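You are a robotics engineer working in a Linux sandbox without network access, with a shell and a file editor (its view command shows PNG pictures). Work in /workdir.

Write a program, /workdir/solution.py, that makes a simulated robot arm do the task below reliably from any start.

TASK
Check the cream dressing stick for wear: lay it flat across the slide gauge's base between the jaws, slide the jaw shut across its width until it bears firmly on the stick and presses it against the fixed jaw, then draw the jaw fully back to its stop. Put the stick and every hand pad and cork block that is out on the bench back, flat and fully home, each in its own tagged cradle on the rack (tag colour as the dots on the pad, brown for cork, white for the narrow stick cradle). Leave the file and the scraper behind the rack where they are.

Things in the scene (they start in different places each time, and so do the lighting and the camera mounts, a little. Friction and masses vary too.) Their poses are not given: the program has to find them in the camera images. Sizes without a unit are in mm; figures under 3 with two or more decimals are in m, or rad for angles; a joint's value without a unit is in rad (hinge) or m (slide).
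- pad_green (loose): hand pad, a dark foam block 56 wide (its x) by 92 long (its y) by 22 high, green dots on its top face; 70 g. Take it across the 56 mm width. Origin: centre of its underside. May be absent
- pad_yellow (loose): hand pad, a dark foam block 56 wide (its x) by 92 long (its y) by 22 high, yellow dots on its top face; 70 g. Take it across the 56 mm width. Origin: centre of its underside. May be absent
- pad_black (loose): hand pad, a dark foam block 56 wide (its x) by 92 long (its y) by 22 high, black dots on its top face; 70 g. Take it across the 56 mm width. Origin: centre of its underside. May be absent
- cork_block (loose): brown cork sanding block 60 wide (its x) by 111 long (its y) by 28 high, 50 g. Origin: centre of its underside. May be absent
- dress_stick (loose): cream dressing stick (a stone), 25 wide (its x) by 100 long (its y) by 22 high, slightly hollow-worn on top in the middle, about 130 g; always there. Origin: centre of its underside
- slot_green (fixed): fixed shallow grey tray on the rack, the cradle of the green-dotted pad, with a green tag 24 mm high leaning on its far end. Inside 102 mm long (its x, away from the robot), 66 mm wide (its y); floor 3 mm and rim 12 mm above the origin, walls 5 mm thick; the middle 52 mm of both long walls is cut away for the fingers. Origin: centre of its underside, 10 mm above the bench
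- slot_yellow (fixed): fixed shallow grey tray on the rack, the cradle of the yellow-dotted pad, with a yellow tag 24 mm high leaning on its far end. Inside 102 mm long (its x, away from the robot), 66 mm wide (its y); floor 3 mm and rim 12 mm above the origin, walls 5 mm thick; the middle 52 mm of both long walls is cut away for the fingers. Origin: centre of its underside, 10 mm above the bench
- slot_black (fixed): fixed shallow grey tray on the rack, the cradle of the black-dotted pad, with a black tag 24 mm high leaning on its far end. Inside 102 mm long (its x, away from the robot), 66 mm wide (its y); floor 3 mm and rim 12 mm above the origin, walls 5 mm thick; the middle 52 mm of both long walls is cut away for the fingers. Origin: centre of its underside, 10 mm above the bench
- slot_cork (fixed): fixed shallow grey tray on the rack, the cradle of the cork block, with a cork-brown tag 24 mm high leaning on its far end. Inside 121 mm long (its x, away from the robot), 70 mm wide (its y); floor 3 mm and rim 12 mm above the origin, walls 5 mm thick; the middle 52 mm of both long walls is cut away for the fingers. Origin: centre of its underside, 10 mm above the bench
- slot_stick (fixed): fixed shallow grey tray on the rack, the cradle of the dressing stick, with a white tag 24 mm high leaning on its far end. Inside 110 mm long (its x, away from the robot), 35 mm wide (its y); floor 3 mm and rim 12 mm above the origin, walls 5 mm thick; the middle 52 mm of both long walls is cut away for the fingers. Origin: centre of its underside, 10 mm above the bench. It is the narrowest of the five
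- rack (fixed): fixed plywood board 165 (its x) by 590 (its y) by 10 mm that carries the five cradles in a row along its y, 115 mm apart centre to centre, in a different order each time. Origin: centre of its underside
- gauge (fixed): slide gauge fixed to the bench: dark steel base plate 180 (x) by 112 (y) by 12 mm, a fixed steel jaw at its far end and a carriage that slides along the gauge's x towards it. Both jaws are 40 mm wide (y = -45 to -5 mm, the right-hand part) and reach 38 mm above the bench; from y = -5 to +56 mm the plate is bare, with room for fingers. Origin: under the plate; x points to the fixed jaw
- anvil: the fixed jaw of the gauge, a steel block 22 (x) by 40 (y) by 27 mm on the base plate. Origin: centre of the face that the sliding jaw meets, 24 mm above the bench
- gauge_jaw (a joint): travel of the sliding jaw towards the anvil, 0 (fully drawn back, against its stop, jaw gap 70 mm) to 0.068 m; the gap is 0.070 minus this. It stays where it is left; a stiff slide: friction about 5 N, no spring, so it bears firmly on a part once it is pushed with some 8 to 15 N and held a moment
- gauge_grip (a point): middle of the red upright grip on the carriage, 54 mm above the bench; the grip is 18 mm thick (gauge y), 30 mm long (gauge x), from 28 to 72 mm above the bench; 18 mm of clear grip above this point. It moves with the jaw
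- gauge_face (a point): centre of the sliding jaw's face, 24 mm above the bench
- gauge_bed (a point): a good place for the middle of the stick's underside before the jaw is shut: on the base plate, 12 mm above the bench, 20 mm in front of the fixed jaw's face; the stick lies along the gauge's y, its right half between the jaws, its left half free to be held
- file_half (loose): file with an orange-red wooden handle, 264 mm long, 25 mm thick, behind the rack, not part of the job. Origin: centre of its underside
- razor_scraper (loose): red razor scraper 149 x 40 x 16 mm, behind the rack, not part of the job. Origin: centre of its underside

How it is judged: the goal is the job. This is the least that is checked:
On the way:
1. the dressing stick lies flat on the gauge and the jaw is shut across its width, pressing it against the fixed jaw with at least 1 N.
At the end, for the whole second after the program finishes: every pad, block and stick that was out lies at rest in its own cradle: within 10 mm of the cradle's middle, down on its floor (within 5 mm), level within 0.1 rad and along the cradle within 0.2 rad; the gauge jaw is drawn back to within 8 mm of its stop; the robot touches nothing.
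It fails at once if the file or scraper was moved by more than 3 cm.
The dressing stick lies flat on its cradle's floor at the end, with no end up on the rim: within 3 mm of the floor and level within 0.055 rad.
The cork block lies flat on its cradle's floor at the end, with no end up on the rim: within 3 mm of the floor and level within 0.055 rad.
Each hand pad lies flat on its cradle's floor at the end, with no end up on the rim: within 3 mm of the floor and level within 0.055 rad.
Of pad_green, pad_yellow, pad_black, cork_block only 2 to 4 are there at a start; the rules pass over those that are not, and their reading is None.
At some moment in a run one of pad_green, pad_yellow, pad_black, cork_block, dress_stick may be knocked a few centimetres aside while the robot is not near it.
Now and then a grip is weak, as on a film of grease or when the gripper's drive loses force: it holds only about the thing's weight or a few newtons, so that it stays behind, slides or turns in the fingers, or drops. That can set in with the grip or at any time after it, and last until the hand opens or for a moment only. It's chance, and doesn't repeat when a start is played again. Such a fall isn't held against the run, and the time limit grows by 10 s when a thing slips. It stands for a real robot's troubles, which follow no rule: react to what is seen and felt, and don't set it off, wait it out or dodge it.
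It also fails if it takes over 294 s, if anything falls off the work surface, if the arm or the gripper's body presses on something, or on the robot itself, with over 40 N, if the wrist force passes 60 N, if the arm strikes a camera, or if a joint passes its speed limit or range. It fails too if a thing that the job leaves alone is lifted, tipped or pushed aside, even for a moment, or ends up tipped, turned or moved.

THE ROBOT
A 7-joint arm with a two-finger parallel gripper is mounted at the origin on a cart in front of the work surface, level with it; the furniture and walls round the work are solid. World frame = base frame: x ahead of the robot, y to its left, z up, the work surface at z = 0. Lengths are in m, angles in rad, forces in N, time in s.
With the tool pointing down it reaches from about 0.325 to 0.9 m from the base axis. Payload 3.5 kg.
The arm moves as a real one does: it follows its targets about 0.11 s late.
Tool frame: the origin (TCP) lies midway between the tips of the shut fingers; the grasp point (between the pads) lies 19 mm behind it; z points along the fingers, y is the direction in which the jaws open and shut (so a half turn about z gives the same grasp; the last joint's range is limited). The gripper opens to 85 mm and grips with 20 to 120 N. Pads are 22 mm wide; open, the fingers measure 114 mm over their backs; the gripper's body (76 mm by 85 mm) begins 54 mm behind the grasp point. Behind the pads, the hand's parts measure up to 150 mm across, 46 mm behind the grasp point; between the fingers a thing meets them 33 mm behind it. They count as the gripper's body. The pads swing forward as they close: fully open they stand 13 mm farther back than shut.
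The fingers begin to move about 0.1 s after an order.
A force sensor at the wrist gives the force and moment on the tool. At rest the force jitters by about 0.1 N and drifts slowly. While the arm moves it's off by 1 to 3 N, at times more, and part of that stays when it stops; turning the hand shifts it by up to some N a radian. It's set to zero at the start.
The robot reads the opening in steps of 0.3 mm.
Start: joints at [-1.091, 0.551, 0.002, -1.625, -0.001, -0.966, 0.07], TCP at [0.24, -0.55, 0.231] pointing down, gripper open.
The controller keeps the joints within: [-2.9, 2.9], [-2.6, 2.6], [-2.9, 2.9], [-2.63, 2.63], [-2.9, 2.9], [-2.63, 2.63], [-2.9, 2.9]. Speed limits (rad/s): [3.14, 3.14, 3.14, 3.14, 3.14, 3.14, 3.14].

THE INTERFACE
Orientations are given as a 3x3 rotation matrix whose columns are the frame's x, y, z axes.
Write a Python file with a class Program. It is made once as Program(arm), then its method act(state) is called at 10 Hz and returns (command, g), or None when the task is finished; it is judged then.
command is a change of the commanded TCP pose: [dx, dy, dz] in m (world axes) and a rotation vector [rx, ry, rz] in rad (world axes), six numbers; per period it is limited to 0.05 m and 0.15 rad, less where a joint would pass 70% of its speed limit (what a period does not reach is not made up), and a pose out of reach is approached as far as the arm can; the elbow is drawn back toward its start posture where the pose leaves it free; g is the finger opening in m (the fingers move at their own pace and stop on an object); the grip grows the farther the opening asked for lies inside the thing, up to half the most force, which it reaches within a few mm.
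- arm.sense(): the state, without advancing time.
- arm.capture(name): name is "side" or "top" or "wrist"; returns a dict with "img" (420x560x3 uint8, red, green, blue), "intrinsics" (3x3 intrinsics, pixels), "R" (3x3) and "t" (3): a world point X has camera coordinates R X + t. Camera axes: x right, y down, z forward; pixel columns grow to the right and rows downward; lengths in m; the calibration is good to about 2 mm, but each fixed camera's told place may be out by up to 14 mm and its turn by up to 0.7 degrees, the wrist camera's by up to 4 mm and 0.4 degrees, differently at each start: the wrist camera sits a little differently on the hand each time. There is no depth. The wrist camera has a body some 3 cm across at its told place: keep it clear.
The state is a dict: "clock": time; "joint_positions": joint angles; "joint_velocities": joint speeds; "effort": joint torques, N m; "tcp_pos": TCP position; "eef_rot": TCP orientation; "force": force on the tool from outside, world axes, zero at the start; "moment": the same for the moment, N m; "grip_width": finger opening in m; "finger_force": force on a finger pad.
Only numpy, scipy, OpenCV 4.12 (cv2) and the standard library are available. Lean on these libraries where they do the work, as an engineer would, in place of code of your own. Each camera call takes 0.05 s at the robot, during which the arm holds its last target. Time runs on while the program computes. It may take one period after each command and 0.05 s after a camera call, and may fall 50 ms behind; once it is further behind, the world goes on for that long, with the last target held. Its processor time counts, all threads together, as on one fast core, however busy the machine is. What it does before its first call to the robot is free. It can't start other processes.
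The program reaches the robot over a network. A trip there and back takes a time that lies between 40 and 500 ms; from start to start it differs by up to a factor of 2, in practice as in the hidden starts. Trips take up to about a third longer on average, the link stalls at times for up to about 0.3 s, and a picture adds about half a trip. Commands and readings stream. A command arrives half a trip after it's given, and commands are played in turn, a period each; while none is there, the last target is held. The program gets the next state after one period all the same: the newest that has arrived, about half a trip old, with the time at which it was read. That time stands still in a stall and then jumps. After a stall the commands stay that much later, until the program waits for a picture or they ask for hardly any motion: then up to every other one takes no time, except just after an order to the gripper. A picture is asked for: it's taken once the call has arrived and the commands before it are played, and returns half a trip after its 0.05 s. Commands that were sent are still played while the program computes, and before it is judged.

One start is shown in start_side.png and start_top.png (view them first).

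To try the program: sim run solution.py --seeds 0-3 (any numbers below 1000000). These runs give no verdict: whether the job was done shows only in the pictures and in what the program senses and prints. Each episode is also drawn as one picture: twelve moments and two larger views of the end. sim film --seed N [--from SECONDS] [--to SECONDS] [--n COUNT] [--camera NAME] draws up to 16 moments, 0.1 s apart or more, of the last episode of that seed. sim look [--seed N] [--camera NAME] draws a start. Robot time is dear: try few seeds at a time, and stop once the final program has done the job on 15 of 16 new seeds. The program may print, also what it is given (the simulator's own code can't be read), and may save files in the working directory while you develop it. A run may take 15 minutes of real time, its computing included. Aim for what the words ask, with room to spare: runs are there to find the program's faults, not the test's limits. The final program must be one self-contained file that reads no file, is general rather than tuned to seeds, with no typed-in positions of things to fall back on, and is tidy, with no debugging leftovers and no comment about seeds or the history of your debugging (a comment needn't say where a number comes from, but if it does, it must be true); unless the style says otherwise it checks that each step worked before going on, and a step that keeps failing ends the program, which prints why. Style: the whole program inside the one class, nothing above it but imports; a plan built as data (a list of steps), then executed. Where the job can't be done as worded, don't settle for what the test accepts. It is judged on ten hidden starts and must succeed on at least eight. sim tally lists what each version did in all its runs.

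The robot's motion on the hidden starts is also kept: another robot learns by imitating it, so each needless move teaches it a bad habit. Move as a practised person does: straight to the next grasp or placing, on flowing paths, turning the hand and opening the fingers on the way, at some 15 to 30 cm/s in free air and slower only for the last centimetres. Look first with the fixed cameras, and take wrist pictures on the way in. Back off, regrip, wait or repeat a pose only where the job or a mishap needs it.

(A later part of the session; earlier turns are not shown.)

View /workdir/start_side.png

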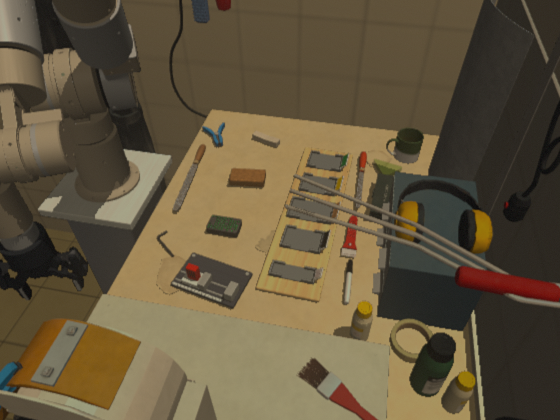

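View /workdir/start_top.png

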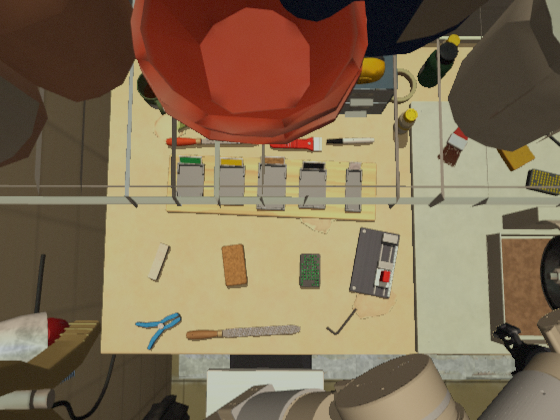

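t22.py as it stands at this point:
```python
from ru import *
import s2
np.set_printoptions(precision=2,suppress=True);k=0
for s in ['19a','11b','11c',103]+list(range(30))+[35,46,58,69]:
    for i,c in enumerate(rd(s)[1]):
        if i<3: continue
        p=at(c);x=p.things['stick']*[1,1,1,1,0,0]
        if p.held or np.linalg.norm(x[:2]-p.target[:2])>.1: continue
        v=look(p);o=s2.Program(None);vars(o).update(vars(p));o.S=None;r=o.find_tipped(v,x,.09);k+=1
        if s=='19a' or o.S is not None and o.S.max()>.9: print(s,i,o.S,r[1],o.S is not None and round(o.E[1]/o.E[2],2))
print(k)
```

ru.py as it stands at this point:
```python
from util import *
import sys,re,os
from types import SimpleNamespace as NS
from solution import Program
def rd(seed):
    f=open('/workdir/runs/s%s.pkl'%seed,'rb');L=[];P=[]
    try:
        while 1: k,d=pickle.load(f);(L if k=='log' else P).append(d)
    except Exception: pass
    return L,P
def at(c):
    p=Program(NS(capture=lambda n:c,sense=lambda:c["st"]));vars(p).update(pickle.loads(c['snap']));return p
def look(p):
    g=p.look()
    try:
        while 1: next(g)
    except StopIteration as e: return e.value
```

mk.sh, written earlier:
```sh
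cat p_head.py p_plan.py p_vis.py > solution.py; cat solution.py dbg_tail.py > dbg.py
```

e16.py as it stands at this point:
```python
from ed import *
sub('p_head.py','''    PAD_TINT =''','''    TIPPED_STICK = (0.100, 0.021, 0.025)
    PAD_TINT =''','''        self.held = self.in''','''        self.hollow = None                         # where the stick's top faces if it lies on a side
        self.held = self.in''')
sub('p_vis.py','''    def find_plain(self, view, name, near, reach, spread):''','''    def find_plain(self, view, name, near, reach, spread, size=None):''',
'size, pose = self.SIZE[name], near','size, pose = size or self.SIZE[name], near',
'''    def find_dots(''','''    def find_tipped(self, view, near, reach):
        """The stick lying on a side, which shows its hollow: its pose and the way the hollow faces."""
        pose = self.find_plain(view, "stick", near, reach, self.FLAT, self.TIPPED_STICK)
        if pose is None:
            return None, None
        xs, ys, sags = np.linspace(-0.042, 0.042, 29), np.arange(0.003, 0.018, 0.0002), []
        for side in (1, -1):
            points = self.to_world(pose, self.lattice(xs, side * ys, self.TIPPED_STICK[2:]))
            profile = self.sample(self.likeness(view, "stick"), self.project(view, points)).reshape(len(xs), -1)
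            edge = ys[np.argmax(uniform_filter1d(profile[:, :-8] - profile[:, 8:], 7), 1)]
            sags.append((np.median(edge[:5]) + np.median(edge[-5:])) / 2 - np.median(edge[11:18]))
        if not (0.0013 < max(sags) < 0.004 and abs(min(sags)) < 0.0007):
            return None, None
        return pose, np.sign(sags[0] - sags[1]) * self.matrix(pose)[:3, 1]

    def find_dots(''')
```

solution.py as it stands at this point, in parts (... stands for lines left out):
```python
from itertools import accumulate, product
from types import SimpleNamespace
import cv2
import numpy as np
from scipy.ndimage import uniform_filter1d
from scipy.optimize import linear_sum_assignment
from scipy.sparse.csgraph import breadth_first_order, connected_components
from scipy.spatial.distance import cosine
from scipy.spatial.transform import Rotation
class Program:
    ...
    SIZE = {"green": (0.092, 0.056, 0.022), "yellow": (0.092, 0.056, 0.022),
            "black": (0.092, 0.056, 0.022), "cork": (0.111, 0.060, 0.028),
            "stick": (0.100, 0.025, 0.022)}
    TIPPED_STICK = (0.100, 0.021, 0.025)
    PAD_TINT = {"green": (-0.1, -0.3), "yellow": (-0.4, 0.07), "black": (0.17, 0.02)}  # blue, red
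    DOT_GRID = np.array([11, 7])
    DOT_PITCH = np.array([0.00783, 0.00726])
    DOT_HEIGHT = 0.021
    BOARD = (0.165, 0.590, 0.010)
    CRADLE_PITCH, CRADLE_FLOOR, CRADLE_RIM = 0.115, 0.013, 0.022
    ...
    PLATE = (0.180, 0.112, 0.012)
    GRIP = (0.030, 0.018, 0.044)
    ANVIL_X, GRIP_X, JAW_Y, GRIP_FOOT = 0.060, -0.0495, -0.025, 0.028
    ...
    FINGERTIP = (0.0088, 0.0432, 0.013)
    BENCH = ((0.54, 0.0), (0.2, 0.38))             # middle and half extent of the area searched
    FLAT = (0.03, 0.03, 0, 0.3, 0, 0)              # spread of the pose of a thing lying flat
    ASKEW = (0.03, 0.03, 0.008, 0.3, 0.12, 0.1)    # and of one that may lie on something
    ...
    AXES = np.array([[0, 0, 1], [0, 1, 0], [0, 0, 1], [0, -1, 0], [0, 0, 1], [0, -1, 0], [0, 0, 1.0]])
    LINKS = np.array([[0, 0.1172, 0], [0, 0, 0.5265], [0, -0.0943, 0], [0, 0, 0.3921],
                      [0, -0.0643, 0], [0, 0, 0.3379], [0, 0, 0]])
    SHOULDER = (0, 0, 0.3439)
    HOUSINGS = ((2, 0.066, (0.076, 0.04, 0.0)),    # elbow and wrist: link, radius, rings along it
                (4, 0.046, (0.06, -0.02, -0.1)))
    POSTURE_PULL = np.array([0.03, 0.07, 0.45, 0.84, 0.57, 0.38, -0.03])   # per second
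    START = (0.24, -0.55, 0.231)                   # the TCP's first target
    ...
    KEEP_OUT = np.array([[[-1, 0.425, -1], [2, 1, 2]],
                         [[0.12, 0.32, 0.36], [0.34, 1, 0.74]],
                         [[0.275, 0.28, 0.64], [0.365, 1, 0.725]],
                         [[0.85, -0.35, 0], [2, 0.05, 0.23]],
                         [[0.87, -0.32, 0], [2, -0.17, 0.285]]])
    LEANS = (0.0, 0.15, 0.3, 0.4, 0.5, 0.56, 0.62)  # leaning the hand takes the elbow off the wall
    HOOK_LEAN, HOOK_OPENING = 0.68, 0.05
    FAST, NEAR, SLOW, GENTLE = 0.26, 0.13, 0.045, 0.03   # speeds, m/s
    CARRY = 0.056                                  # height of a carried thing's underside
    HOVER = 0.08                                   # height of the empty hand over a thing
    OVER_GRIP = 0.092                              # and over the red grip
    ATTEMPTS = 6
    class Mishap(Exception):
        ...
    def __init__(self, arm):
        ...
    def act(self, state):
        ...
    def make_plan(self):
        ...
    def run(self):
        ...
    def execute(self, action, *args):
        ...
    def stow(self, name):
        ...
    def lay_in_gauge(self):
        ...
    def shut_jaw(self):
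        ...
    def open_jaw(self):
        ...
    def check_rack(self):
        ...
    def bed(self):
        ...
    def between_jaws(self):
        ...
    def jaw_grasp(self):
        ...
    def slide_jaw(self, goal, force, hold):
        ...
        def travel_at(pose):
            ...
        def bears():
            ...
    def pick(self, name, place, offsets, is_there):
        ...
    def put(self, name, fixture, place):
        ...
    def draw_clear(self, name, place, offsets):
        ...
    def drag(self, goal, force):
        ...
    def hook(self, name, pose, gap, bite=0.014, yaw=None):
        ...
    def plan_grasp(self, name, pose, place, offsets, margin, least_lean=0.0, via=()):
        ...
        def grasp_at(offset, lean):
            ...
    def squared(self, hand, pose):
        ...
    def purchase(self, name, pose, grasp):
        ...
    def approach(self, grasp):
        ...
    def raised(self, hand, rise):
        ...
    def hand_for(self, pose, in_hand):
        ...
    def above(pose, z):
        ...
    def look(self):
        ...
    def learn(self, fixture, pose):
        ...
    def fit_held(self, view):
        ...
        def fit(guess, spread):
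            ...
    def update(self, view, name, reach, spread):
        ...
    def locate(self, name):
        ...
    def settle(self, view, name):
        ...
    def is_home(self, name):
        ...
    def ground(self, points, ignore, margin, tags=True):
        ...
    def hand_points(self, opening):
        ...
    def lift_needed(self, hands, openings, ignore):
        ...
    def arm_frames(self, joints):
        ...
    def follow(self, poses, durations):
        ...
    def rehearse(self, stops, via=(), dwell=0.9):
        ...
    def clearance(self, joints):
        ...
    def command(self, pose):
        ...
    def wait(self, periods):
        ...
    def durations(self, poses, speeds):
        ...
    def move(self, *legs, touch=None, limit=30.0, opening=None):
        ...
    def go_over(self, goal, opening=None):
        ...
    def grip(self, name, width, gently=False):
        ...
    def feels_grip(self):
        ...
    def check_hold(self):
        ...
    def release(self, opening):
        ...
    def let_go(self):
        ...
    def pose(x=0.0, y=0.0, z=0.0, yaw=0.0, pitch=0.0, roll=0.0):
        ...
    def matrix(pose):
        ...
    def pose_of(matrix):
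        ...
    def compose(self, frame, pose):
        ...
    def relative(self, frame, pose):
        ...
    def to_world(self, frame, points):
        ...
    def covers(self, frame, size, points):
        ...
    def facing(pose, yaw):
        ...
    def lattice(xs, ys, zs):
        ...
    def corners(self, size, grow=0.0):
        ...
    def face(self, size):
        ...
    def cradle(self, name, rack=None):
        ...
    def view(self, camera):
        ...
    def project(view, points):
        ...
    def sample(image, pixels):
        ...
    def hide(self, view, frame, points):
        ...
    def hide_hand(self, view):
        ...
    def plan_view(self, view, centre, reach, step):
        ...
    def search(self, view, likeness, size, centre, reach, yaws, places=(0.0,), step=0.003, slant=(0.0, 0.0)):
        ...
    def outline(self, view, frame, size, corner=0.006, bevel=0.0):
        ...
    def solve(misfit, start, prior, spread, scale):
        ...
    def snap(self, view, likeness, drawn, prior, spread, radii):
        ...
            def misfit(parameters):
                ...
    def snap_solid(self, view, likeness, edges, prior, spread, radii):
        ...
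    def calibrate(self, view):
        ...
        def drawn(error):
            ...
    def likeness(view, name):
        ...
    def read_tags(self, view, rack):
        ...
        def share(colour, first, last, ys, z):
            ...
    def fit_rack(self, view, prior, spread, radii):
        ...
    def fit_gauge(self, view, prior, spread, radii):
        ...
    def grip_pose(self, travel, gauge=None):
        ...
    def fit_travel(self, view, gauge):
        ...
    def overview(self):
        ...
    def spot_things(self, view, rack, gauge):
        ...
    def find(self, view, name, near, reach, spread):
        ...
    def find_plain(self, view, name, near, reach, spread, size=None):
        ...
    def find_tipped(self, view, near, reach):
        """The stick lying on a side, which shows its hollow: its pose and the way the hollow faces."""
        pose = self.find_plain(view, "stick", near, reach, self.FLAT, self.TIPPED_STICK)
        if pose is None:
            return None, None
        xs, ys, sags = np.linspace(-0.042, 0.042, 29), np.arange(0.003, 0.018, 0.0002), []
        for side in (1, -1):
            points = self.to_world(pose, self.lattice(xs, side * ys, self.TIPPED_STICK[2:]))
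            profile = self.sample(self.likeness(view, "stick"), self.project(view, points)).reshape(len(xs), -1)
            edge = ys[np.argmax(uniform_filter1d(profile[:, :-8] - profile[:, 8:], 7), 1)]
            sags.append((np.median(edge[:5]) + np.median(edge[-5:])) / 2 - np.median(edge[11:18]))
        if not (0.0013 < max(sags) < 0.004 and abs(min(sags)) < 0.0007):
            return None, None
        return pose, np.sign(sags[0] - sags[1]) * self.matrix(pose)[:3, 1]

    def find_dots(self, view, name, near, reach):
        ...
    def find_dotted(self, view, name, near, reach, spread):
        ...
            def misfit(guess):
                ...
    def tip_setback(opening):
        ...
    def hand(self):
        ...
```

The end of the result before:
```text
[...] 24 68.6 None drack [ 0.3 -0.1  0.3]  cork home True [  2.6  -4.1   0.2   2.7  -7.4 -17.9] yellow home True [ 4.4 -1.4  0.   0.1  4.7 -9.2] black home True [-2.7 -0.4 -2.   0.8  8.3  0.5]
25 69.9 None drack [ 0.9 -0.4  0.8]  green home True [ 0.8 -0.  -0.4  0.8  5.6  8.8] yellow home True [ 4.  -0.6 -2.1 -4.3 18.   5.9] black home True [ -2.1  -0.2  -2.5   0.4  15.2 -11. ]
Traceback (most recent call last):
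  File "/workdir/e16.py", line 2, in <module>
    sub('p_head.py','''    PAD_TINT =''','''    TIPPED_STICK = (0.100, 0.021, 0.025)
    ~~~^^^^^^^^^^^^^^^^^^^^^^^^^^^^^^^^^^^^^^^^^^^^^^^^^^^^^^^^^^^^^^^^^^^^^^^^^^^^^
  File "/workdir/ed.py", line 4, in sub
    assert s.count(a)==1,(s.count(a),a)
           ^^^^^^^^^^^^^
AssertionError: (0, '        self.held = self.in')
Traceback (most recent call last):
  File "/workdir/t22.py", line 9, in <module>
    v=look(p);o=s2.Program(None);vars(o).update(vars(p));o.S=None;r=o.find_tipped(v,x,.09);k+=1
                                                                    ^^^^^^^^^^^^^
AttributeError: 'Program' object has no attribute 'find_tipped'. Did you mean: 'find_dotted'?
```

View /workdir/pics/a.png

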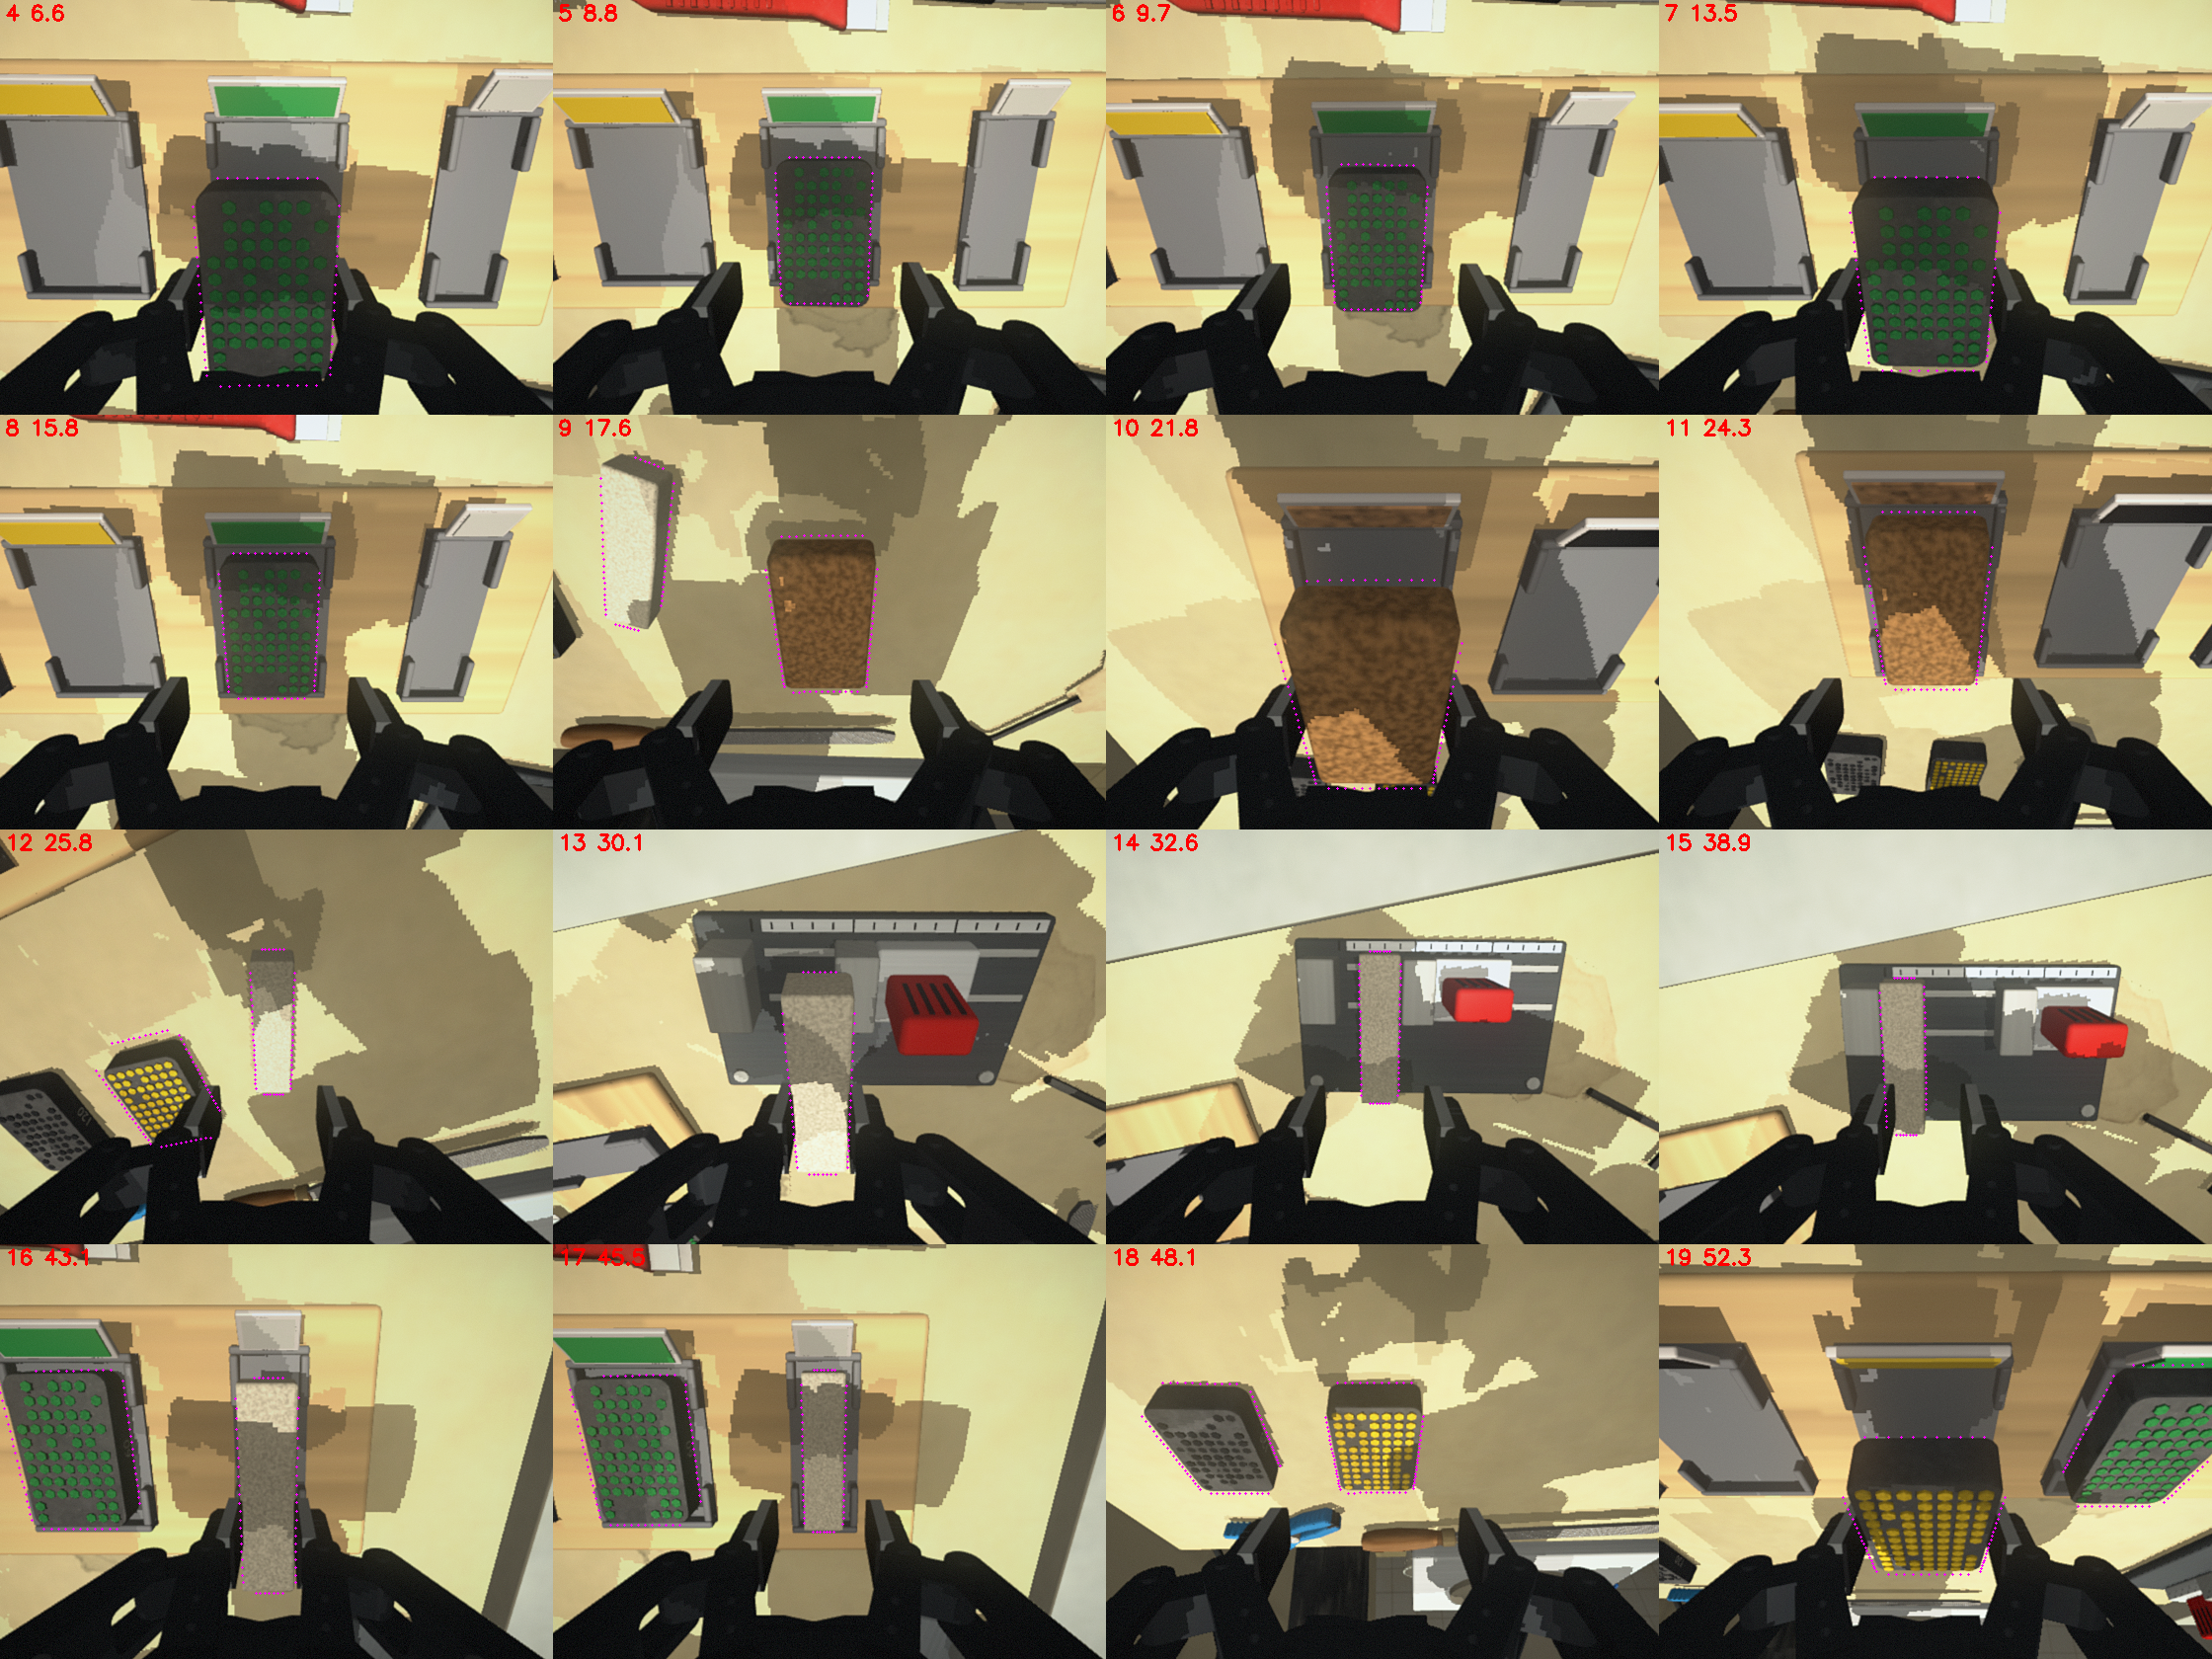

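```bash
cd /workdir && export OMP_NUM_THREADS=1; python3 - <<'E'
s=open('e16.py').read().replace("""    PAD_TINT =''','''        self.held""","""    PAD_TINT =''');sub('p_plan.py','''        self.held""");exec(s)
E
sh mk.sh; sed 's/^        if not (0.0013 </        self.S=np.array(sags)*1e3;self.E=self.relative(pose,self.pose(*view.eye))\n&/' solution.py > s2.py; python3 t22.py; cat > t23.py <<'E'
from ru import *
from multiprocessing import Pool
np.set_printoptions(precision=1,suppress=True,linewidth=200)
def g(s):
    P=rd(s)[1];V=[]
    for i,c in enumerate(P[3:]):
        p=at(c)
        if p.target[0]>.6:
            v=look(p)
            for n,x in p.things.items(): p.hide(v,x,p.corners(p.SIZE[n],.002))
            V.append((i+3,p,v))
    ref=np.median([p.rack for _,p,_ in V],0);R=[]
    for i,p,v in V:
      if not p.held: continue
      for d in (-.016,0,.016):
        pr=ref+p.pose(d,d/3,0,d/2);r=[]
        for z,starts,rad in ((0,(0,),(45,20,8,3)),(.003,(0,),(45,20,8,3)),(0,(0,-.012,.012),(30,16,8,3)),(.003,(0,-.012,.012),(30,16,8,3))):
            x,seen,ag=max((p.fit_rack(v,pr+p.pose(e),(.01,.01,z,.01,0,0),rad) for e in starts),key=lambda r:r[2].sum()/max(r[1].sum(),1))
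            r.append([*(p.cradle(p.held,x)-p.cradle(p.held,ref))[:3]*1e3,ag.sum()/seen.sum()])
        R.append((s,i,d,p.target[4],np.array(r)))
    return R
R=sum(Pool(4).map(g,[103,9,10,12,13,14,15,16,17,18,19,20,21,22,23,24,25,26,27,28,29,35,46,58,69]),[])
A=np.array([r[4] for r in R]);print(len(A));print(np.sqrt((A**2).mean(0)),(abs(A[...,0])>4).sum(0),(A[...,3]<.6).sum(0),A[...,2].mean(0))
for r in R:
    if abs(r[4][:,0]).max()>4: print(*r[:3],round(r[3],2),r[4][:,0],r[4][:,2],r[4][:,3]*100)
E
python3 t23.py
```

```text
19a 13 [ 0.4 -0.1] None -0.03
19a 15 None None False
19a 16 [ 0.3 -0.1] None -0.08
19a 17 [2.6 8.4] None -0.46
19a 18 [2.1 0.1] [0.26 0.97 0.  ] -0.04
19a 19 [1.8 0.3] [0.26 0.97 0.  ] 0.04
19a 20 [1.9 0.4] [0.26 0.97 0.  ] -0.03
19a 22 [ 1.9 -0.1] [0.05 1.   0.  ] -0.03
19a 23 [ 1.7 -0.3] [0.05 1.   0.  ] -0.08
19a 25 [5.  0.3] None -0.03
19a 26 [ 1.7 -0.2] [0.05 1.   0.  ] -0.08
19a 28 [ 2.5 -0.1] [0.05 1.   0.  ] -0.04
19a 29 [2.4 0.2] [0.05 1.   0.  ] -0.03
19a 31 [ 5.  -0.1] None -0.03
19a 32 [2.2 0.3] [0.05 1.   0.  ] -0.04
19a 34 [2.3 0.2] [0.06 1.   0.  ] -0.03
11c 14 [0.1 1.3] [-0.13 -0.99 -0.  ] -0.02
0 9 [4.7 0. ] None -1.6
0 13 [2.7 0. ] [-0.19  0.98  0.  ] -1.11
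0 16 [-3.1 11.4] None -0.28
1 9 [2.8 0. ] [-0.12  0.99  0.  ] -1.12
1 12 [-3.3 11.2] None -0.3
1 14 [-3.2 11.8] None -0.32
2 11 [6.1 0.7] None 0.38
6 6 [2. 0.] [-0.32  0.95  0.  ] -0.74
7 9 [2.5 0. ] [0.1  0.99 0.  ] -1.07
7 12 [-3.3  4.5] None -0.31
8 8 [-3.1  2.2] None -0.34
9 14 [2.6 0. ] [0.17 0.99 0.  ] -1.03
9 28 [1.9 0.4] [-0.03  1.    0.  ] -0.02
12 17 [2.4 0. ] [0.16 0.99 0.  ] -1.01
14 20 [ 1.6 -0.3] [0.8 0.6 0. ] -0.26
15 3 [1.8 0. ] [-0.25  0.97  0.  ] -0.7
17 10 [2.8 0. ] [-0.14  0.99  0.  ] -1.08
19 15 [1.5 0. ] [0.06 1.   0.  ] -0.02
20 16 [2.5 0. ] [0.14 0.99 0.  ] -1.02
23 6 [2.5 5.2] None -0.87
23 9 [2.8 0. ] [-0.33  0.94  0.  ] -1.12
25 17 [2.4 0. ] [0.29 0.96 0.  ] -0.98
58 6 [2.6 0. ] [-0.28  0.96  0.  ] -1.1
219
339
[[8.3 0.5 0.  0.8]
 [8.2 0.5 0.6 0.8]
 [5.1 0.4 0.  0.9]
 [5.2 0.5 0.7 0.9]] [91 91 32 34] [73 71 27 26] [ 0.  -0.3  0.  -0.3]
103 4 -0.016 -0.0 [-12.8 -12.8  -0.1  -0.1] [ 0.  -0.1  0.  -0.4] [ 68.  68. 100. 100.]
103 7 -0.016 0.15 [-20.4 -20.4  -0.   -0.1] [ 0.   0.1  0.  -0.4] [60.  59.4 99.1 99.1]
103 16 -0.016 -0.0 [-11.6 -11.6 -11.6   0.4] [0.  0.1 0.  0.1] [ 52.4  52.4  52.4 100. ]
103 16 0.016 -0.0 [15.1 15.3  0.4  0.4] [0.  0.  0.  0.1] [ 56.7  56.7 100.  100. ]
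9 4 -0.016 0.15 [-21.7 -21.9  -0.7  -0.7] [ 0.   0.   0.  -0.2] [ 60.   57.9  98.  100. ]
9 7 -0.016 -0.0 [-13.2 -13.3   1.5   1.5] [ 0.  -1.9  0.  -1.4] [ 72.  72. 100. 100.]
9 12 -0.016 -0.0 [-15.2 -15.2 -15.2 -15.2] [0.  0.3 0.  0.4] [62.2 62.2 62.2 62.2]
9 12 0.016 -0.0 [16.9 16.8  0.7  0.7] [0.  0.1 0.  0.2] [ 58.1  57.  100.  100. ]
9 22 -0.016 -0.0 [-14.7 -14.7  -0.2  -0.3] [0.  0.8 0.  0.9] [ 57.3  59.5 100.  100. ]
9 22 0.016 -0.0 [16.4 16.3 -0.2 -0.3] [0.  0.9 0.  0.9] [ 61.3  62.2 100.   98.7]
10 8 -0.016 -0.0 [-17.  -17.   -0.1  -0.1] [ 0.   0.2  0.  -0.1] [58.7 58.7 76.1 76.1]
10 11 -0.016 -0.0 [-15.  -15.    1.1   1.1] [ 0.   0.1  0.  -0. ] [60.9 60.9 73.  73. ]
10 15 -0.016 -0.0 [-15.1 -15.1 -15.1 -15.1] [0.  0.2 0.  0.2] [51.4 51.4 51.4 51.4]
10 15 0 -0.0 [  1.3   1.2 -15.  -15. ] [0.  0.1 0.  0. ] [43.6 43.6 54.1 54.1]
10 15 0.016 -0.0 [15.4 14.9 27.8 29.8] [ 0.  -0.3  0.  -6.8] [41.9 41.9 44.  47.1]
12 23 -0.016 -0.0 [-14.5 -14.5 -14.6 -14.5] [0.  0.4 0.  0.4] [52.2 52.2 52.2 52.2]
12 23 0.016 -0.0 [15.8 15.9  1.4  1.4] [0.  0.1 0.  0.4] [ 52.   52.   98.5 100. ]
13 11 -0.016 -0.0 [-14.9 -15.2  -3.9  -3.9] [ 0.  -0.5  0.  -0.5] [52.1 52.1 68.6 68.6]
13 11 0 -0.0 [ 2.4 -4.   2.4 -4. ] [ 0.  -0.6  0.  -0.6] [52.8 68.6 52.8 68.6]
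13 11 0.016 -0.0 [17.3 16.5  5.9  5.6] [ 0.  -0.6  0.  -0.3] [47.1 50.  52.7 52.7]
13 19 -0.016 0.5 [-15.4 -15.5   1.4   1.2] [ 0.  -0.4  0.  -0.3] [48.1 48.1 65.9 65.4]
14 4 -0.016 -0.0 [-15.2 -15.7  -1.1  -1.2] [ 0.  -0.2  0.  -0.2] [46.3 46.3 64.3 64.9]
14 4 0.016 -0.0 [18.2 17.9  2.   2. ] [ 0.  -0.7  0.  -0.2] [55.9 52.9 61.  61.7]
14 12 -0.016 -0.0 [-14.4 -14.3  -3.1  -3.1] [0.  0.1 0.  0.1] [47.9 48.6 63.2 63.2]
14 12 0.016 -0.0 [17. 17. 17. 17.] [ 0.  -0.1  0.  -0.1] [56.2 56.2 56.2 56.2]
14 22 -0.016 -0.0 [-16.9 -16.9   0.   -0.1] [ 0.  -0.   0.  -0.3] [62.2 62.2 67.7 67.7]
14 27 -0.016 0.3 [-14.1 -14.1  -4.2  -4.2] [ 0.  -0.1  0.  -0.2] [52.8 52.8 54.7 54.7]
14 27 0 0.3 [ 0.  0. 12. 12.] [ 0.  -0.2  0.  -0.1] [56.6 56.6 58.8 58.8]
14 27 0.016 0.3 [16.2 16.2 28.2 28.2] [ 0.  -0.1  0.   0.1] [57.8 57.8 72.9 72.9]
15 11 -0.016 -0.0 [-8.9 -8.9  1.9  1.9] [0.  0.2 0.  0.3] [56.7 56.7 96.9 96.9]
15 15 -0.016 -0.0 [-16.3 -16.   -2.6  -2.7] [0.  0.7 0.  0.6] [49.3 47.8 61.4 61.4]
15 15 0.016 -0.0 [15.8 16.   1.6  1.6] [0.  0.4 0.  0.5] [53.1 53.1 82.9 82.9]
16 21 -0.016 -0.0 [-14.2 -14.2 -14.2 -14.2] [0.  0.2 0.  0.2] [69.4 69.4 69.4 69.4]
16 21 0.016 -0.0 [16.2 15.3  1.3  1.3] [ 0.  -0.9  0.  -0.3] [42.9 42.9 94.9 94.9]
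17 5 -0.016 -0.0 [-14.8 -14.8   0.3   0.3] [ 0.  -0.2  0.  -0.2] [60.4 60.4 79.8 80. ]
17 5 0.016 -0.0 [16.  16.   0.3  0.3] [ 0.  -0.3  0.  -0.2] [51.8 52.3 80.9 81.1]
17 8 -0.016 -0.0 [-15.2 -15.1  -0.7  -0.6] [ 0.  -0.1  0.  -0.1] [ 52.7  52.7 100.  100. ]
17 8 0.016 -0.0 [20.2 20.3 -0.7 -0.7] [ 0.  -0.   0.  -0.2] [ 50.6  49.4 100.  100. ]
17 20 -0.016 0.4 [-14.1 -14.5 -14.1 -14.5] [ 0.  -1.3  0.  -1.4] [60.9 58.7 60.9 58.7]
17 20 0.016 0.4 [16.9 15.8  0.8 15.6] [ 0.  -1.3  0.  -1.3] [90.  96.7 87.2 96.7]
17 22 -0.016 -0.0 [-13.4 -13.5  -2.4  -2.4] [0.  0.2 0.  0.2] [41.7 41.7 56.8 56.8]
17 22 0.016 -0.0 [16.8 15.2  1.1  1.2] [ 0.  -1.   0.  -0.5] [46.7 45.5 62.2 62.2]
18 8 -0.016 -0.0 [-13.1 -13.2 -13.1 -13.1] [0.  0.1 0.  0.1] [71.2 71.2 71.2 71.2]
19 4 -0.016 -0.0 [-14.5 -14.5   1.  -14.5] [ 0.  -0.1  0.  -0.2] [ 58.8  60.8 100.   58.8]
19 4 0.016 -0.0 [17.  16.8  1.   1.1] [ 0.  -0.2  0.  -0.4] [ 52.4  52.4 100.  100. ]
19 13 -0.016 -0.0 [-14.1 -14.2   0.3   0.3] [0.  0.5 0.  0.1] [ 60.9  61.5 100.  100. ]
20 4 -0.016 0.15 [-19.5 -19.6  -0.   -0.1] [ 0.  -0.1  0.  -0.4] [ 59.8  60.8 100.  100. ]
20 7 -0.016 -0.0 [-13.8 -13.4   0.6   0.6] [ 0.   0.1  0.  -0.2] [ 53.8  56.  100.  100. ]
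20 10 -0.016 0.4 [-18.3 -18.4  -1.2  -1.5] [ 0.  -0.2  0.  -1.1] [ 51.  51. 100. 100.]
20 10 0.016 0.4 [16.3 14.3 16.4 -1.5] [ 0.  -1.6  0.  -1. ] [93.1 67.5 93.1 93.6]
20 14 -0.016 0.4 [-17.3 -17.3 -27.  -26.9] [0.  0.3 0.  0.2] [27.7 27.7 50.  50. ]
20 14 0.016 0.4 [15.6 15.7  0.6  0.4] [ 0.   0.8  0.  -0.4] [ 86.7  80.  100.  100. ]
20 22 -0.016 -0.0 [-13.4 -13.4  -0.    0. ] [ 0.  -0.2  0.  -0.2] [48.8 48.8 96.2 96.2]
20 22 0.016 -0.0 [16. 16.  0. -0.] [ 0.  -0.2  0.  -0.1] [58.8 58.8 97.4 97.4]
21 6 -0.016 -0.0 [-15.6 -15.6   0.1   0.1] [ 0.   0.   0.  -0.2] [ 61.7  61.7 100.  100. ]
21 13 -0.016 -0.0 [-12.7 -13.9   1.3   1.6] [ 0.  -1.1  0.  -1.7] [54.4 53.6 92.4 98.8]
21 16 -0.016 0.4 [-16.4 -16.3 -16.4 -16.3] [0.  0.2 0.  0.2] [11.6 11.  11.6 11. ]
21 16 0 0.4 [  0.    0.  -16.1 -16.1] [0.  0.  0.  0.1] [ 0.   0.  11.6 11.6]
21 16 0.016 0.4 [16.9 16.9 16.9 16.9] [0. 0. 0. 0.] [0. 0. 0. 0.]
21 24 -0.016 0.5 [-15.7 -15.7  -0.5   3.5] [0.  0.5 0.  0.2] [41.  39.8 94.8 62.5]
21 24 0.016 0.5 [15.7 15.7 -0.5 15.7] [0.  0.1 0.  0.1] [87.3 87.3 96.1 87.3]
22 14 -0.016 0.15 [ -8.1 -12.    2.3  -5.4] [ 0.  -2.4  0.  -2. ] [50.9 51.9 94.8 61.4]
22 22 -0.016 0.5 [-15.5 -15.6   0.3   0. ] [ 0.  -0.5  0.  -0.7] [12.8 11.8 32.1 34.6]
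22 22 0.016 0.5 [16.5 16.5  0.2  0.3] [ 0.  -0.9  0.  -0.8] [25.5 21.6 33.8 26.3]
23 4 -0.016 -0.0 [-13.5 -13.4   2.4   2.5] [ 0.  -2.6  0.  -1.6] [ 50.   53.1 100.  100. ]
25 7 -0.016 -0.0 [-16.6 -16.6 -16.6 -16.6] [0.  0.1 0.  0.1] [65.4 65.4 65.4 65.4]
25 7 0 -0.0 [ -0.5  -0.5 -16.5 -16.5] [ 0.  -0.2  0.   0.1] [59.3 59.3 65.4 65.4]
25 22 -0.016 -0.0 [-18.6 -15.6  -1.3   0.6] [0.  2.3 0.  1.9] [33.3 40.8 38.8 45.8]
25 22 0 -0.0 [ 0.5  1.  11.7  1. ] [0.  1.8 0.  1.8] [37.5 54.2 48.9 54.2]
25 22 0.016 -0.0 [15.8 15.9 15.9  5.6] [0.  0.  0.  2.1] [48.9 48.9 48.9 53.8]
26 10 -0.016 -0.0 [-14.2 -14.1   1.7   1.8] [0.  0.4 0.  0.1] [52.7 52.2 73.7 73.7]
26 20 0.016 0.4 [ 3.7  3.6 25.2 25.9] [ 0.  -0.   0.   1.9] [57.1 57.1 71.4 74.3]
27 7 -0.016 -0.0 [-13.7 -13.7   0.    0. ] [ 0.  -0.   0.  -0.1] [60.7 60.7 82.6 82.5]
27 10 -0.016 -0.0 [-13.1 -13.  -13.1 -13. ] [0.  0.3 0.  0.3] [53.8 53.8 53.8 53.8]
27 10 0.016 -0.0 [15.7 14.8  1.8  1.9] [ 0.  -1.2  0.  -0.8] [44.7 46.8 70.  68.3]
28 5 -0.016 0.15 [-19.7 -19.7   0.1   0. ] [ 0.  -0.1  0.  -0.4] [ 57.1  57.1 100.  100. ]
28 11 -0.016 -0.0 [-10.8 -11.1   1.5   1.6] [ 0.  -0.5  0.  -1. ] [ 59.3  60.  100.  100. ]
28 17 -0.016 0.56 [4.9 4.5 5.  4.5] [ 0.  -0.3  0.  -0.4] [95.3 91.  95.3 91. ]
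28 17 0 0.56 [4.9 4.6 5.  4.6] [ 0.  -0.4  0.  -0.4] [86.9 91.  96.4 91. ]
28 17 0.016 0.56 [5.  4.5 4.9 4.5] [ 0.  -0.3  0.  -0.3] [86.9 85.6 88.  91. ]
28 21 -0.016 0.5 [-15.6 -15.6  -0.6  -0.8] [ 0.  -0.   0.  -0.4] [ 27.5  27.5 100.   97.1]
29 10 -0.016 -0.0 [-16.4 -16.4   0.   -0. ] [0.  0.3 0.  0.1] [62.4 62.4 88.3 88.3]
35 4 -0.016 -0.0 [-13.9 -14.1  -0.    0. ] [ 0.   0.1  0.  -0.2] [ 68.4  67.4 100.  100. ]
35 15 -0.016 0.4 [-16.6 -16.5  -5.2  -5.7] [ 0.   0.3  0.  -0.4] [34.8 34.8 50.  50. ]
35 15 0.016 0.4 [15.8  0.1  0.1  0.2] [ 0.  -0.   0.   0.1] [53.8 95.7 95.7 95.7]
46 5 -0.016 -0.0 [-14.4 -14.4   0.1   0.1] [ 0.  -0.   0.  -0.3] [ 64.7  67.1 100.   98.9]
46 11 -0.016 -0.0 [-16.8 -16.8  -1.9  -1.9] [ 0.  -0.2  0.  -0.4] [55.  56.4 98.3 99.1]
46 14 -0.016 0.3 [-16.  -16.   -1.1  -1.1] [0.  0.5 0.  0.1] [37.8 38.4 94.5 94.5]
46 14 0.016 0.3 [16.1 16.1 16.1 16.1] [0.  0.4 0.  0.4] [90.  97.8 84.3 97.8]
46 18 -0.016 0.3 [-16.5 -16.3 -23.6 -23.5] [0.  0.3 0.  0.1] [34.2 34.2 64.1 64.1]
46 18 0.016 0.3 [15.8 16.2  0.4 16.1] [0.  0.8 0.  0.8] [ 88.9 100.  100.  100. ]
58 11 -0.016 -0.0 [-13.3 -13.3  -0.   -0.1] [0.  0.6 0.  0.1] [ 62.6  62.6 100.  100. ]
69 4 -0.016 -0.0 [-14.1 -14.    0.7   0.7] [ 0.   0.1  0.  -0.1] [52.9 52.4 91.  91. ]
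69 4 0.016 -0.0 [16.6 16.6  0.8  0.8] [ 0.  -0.2  0.  -0.1] [56.1 55.6 89.9 89.9]
69 7 -0.016 -0.0 [-15.4 -14.8  -0.   -0. ] [0.  0.2 0.  0.1] [47.8 47.8 86.5 86.5]
69 7 0.016 -0.0 [36.9 37.1 -0.  -0.1] [0.  0.2 0.  0.1] [51.5 50.7 86.5 86.5]
69 13 -0.016 -0.0 [-17.1 -14.9  -5.2   1.2] [0.  1.3 0.  1.7] [34.1 40.4 36.6 97.9]
69 13 0.016 -0.0 [16.5 15.5  1.3  1.1] [ 0.  -0.7  0.   1.3] [ 47.9  46.8 100.  100. ]
```

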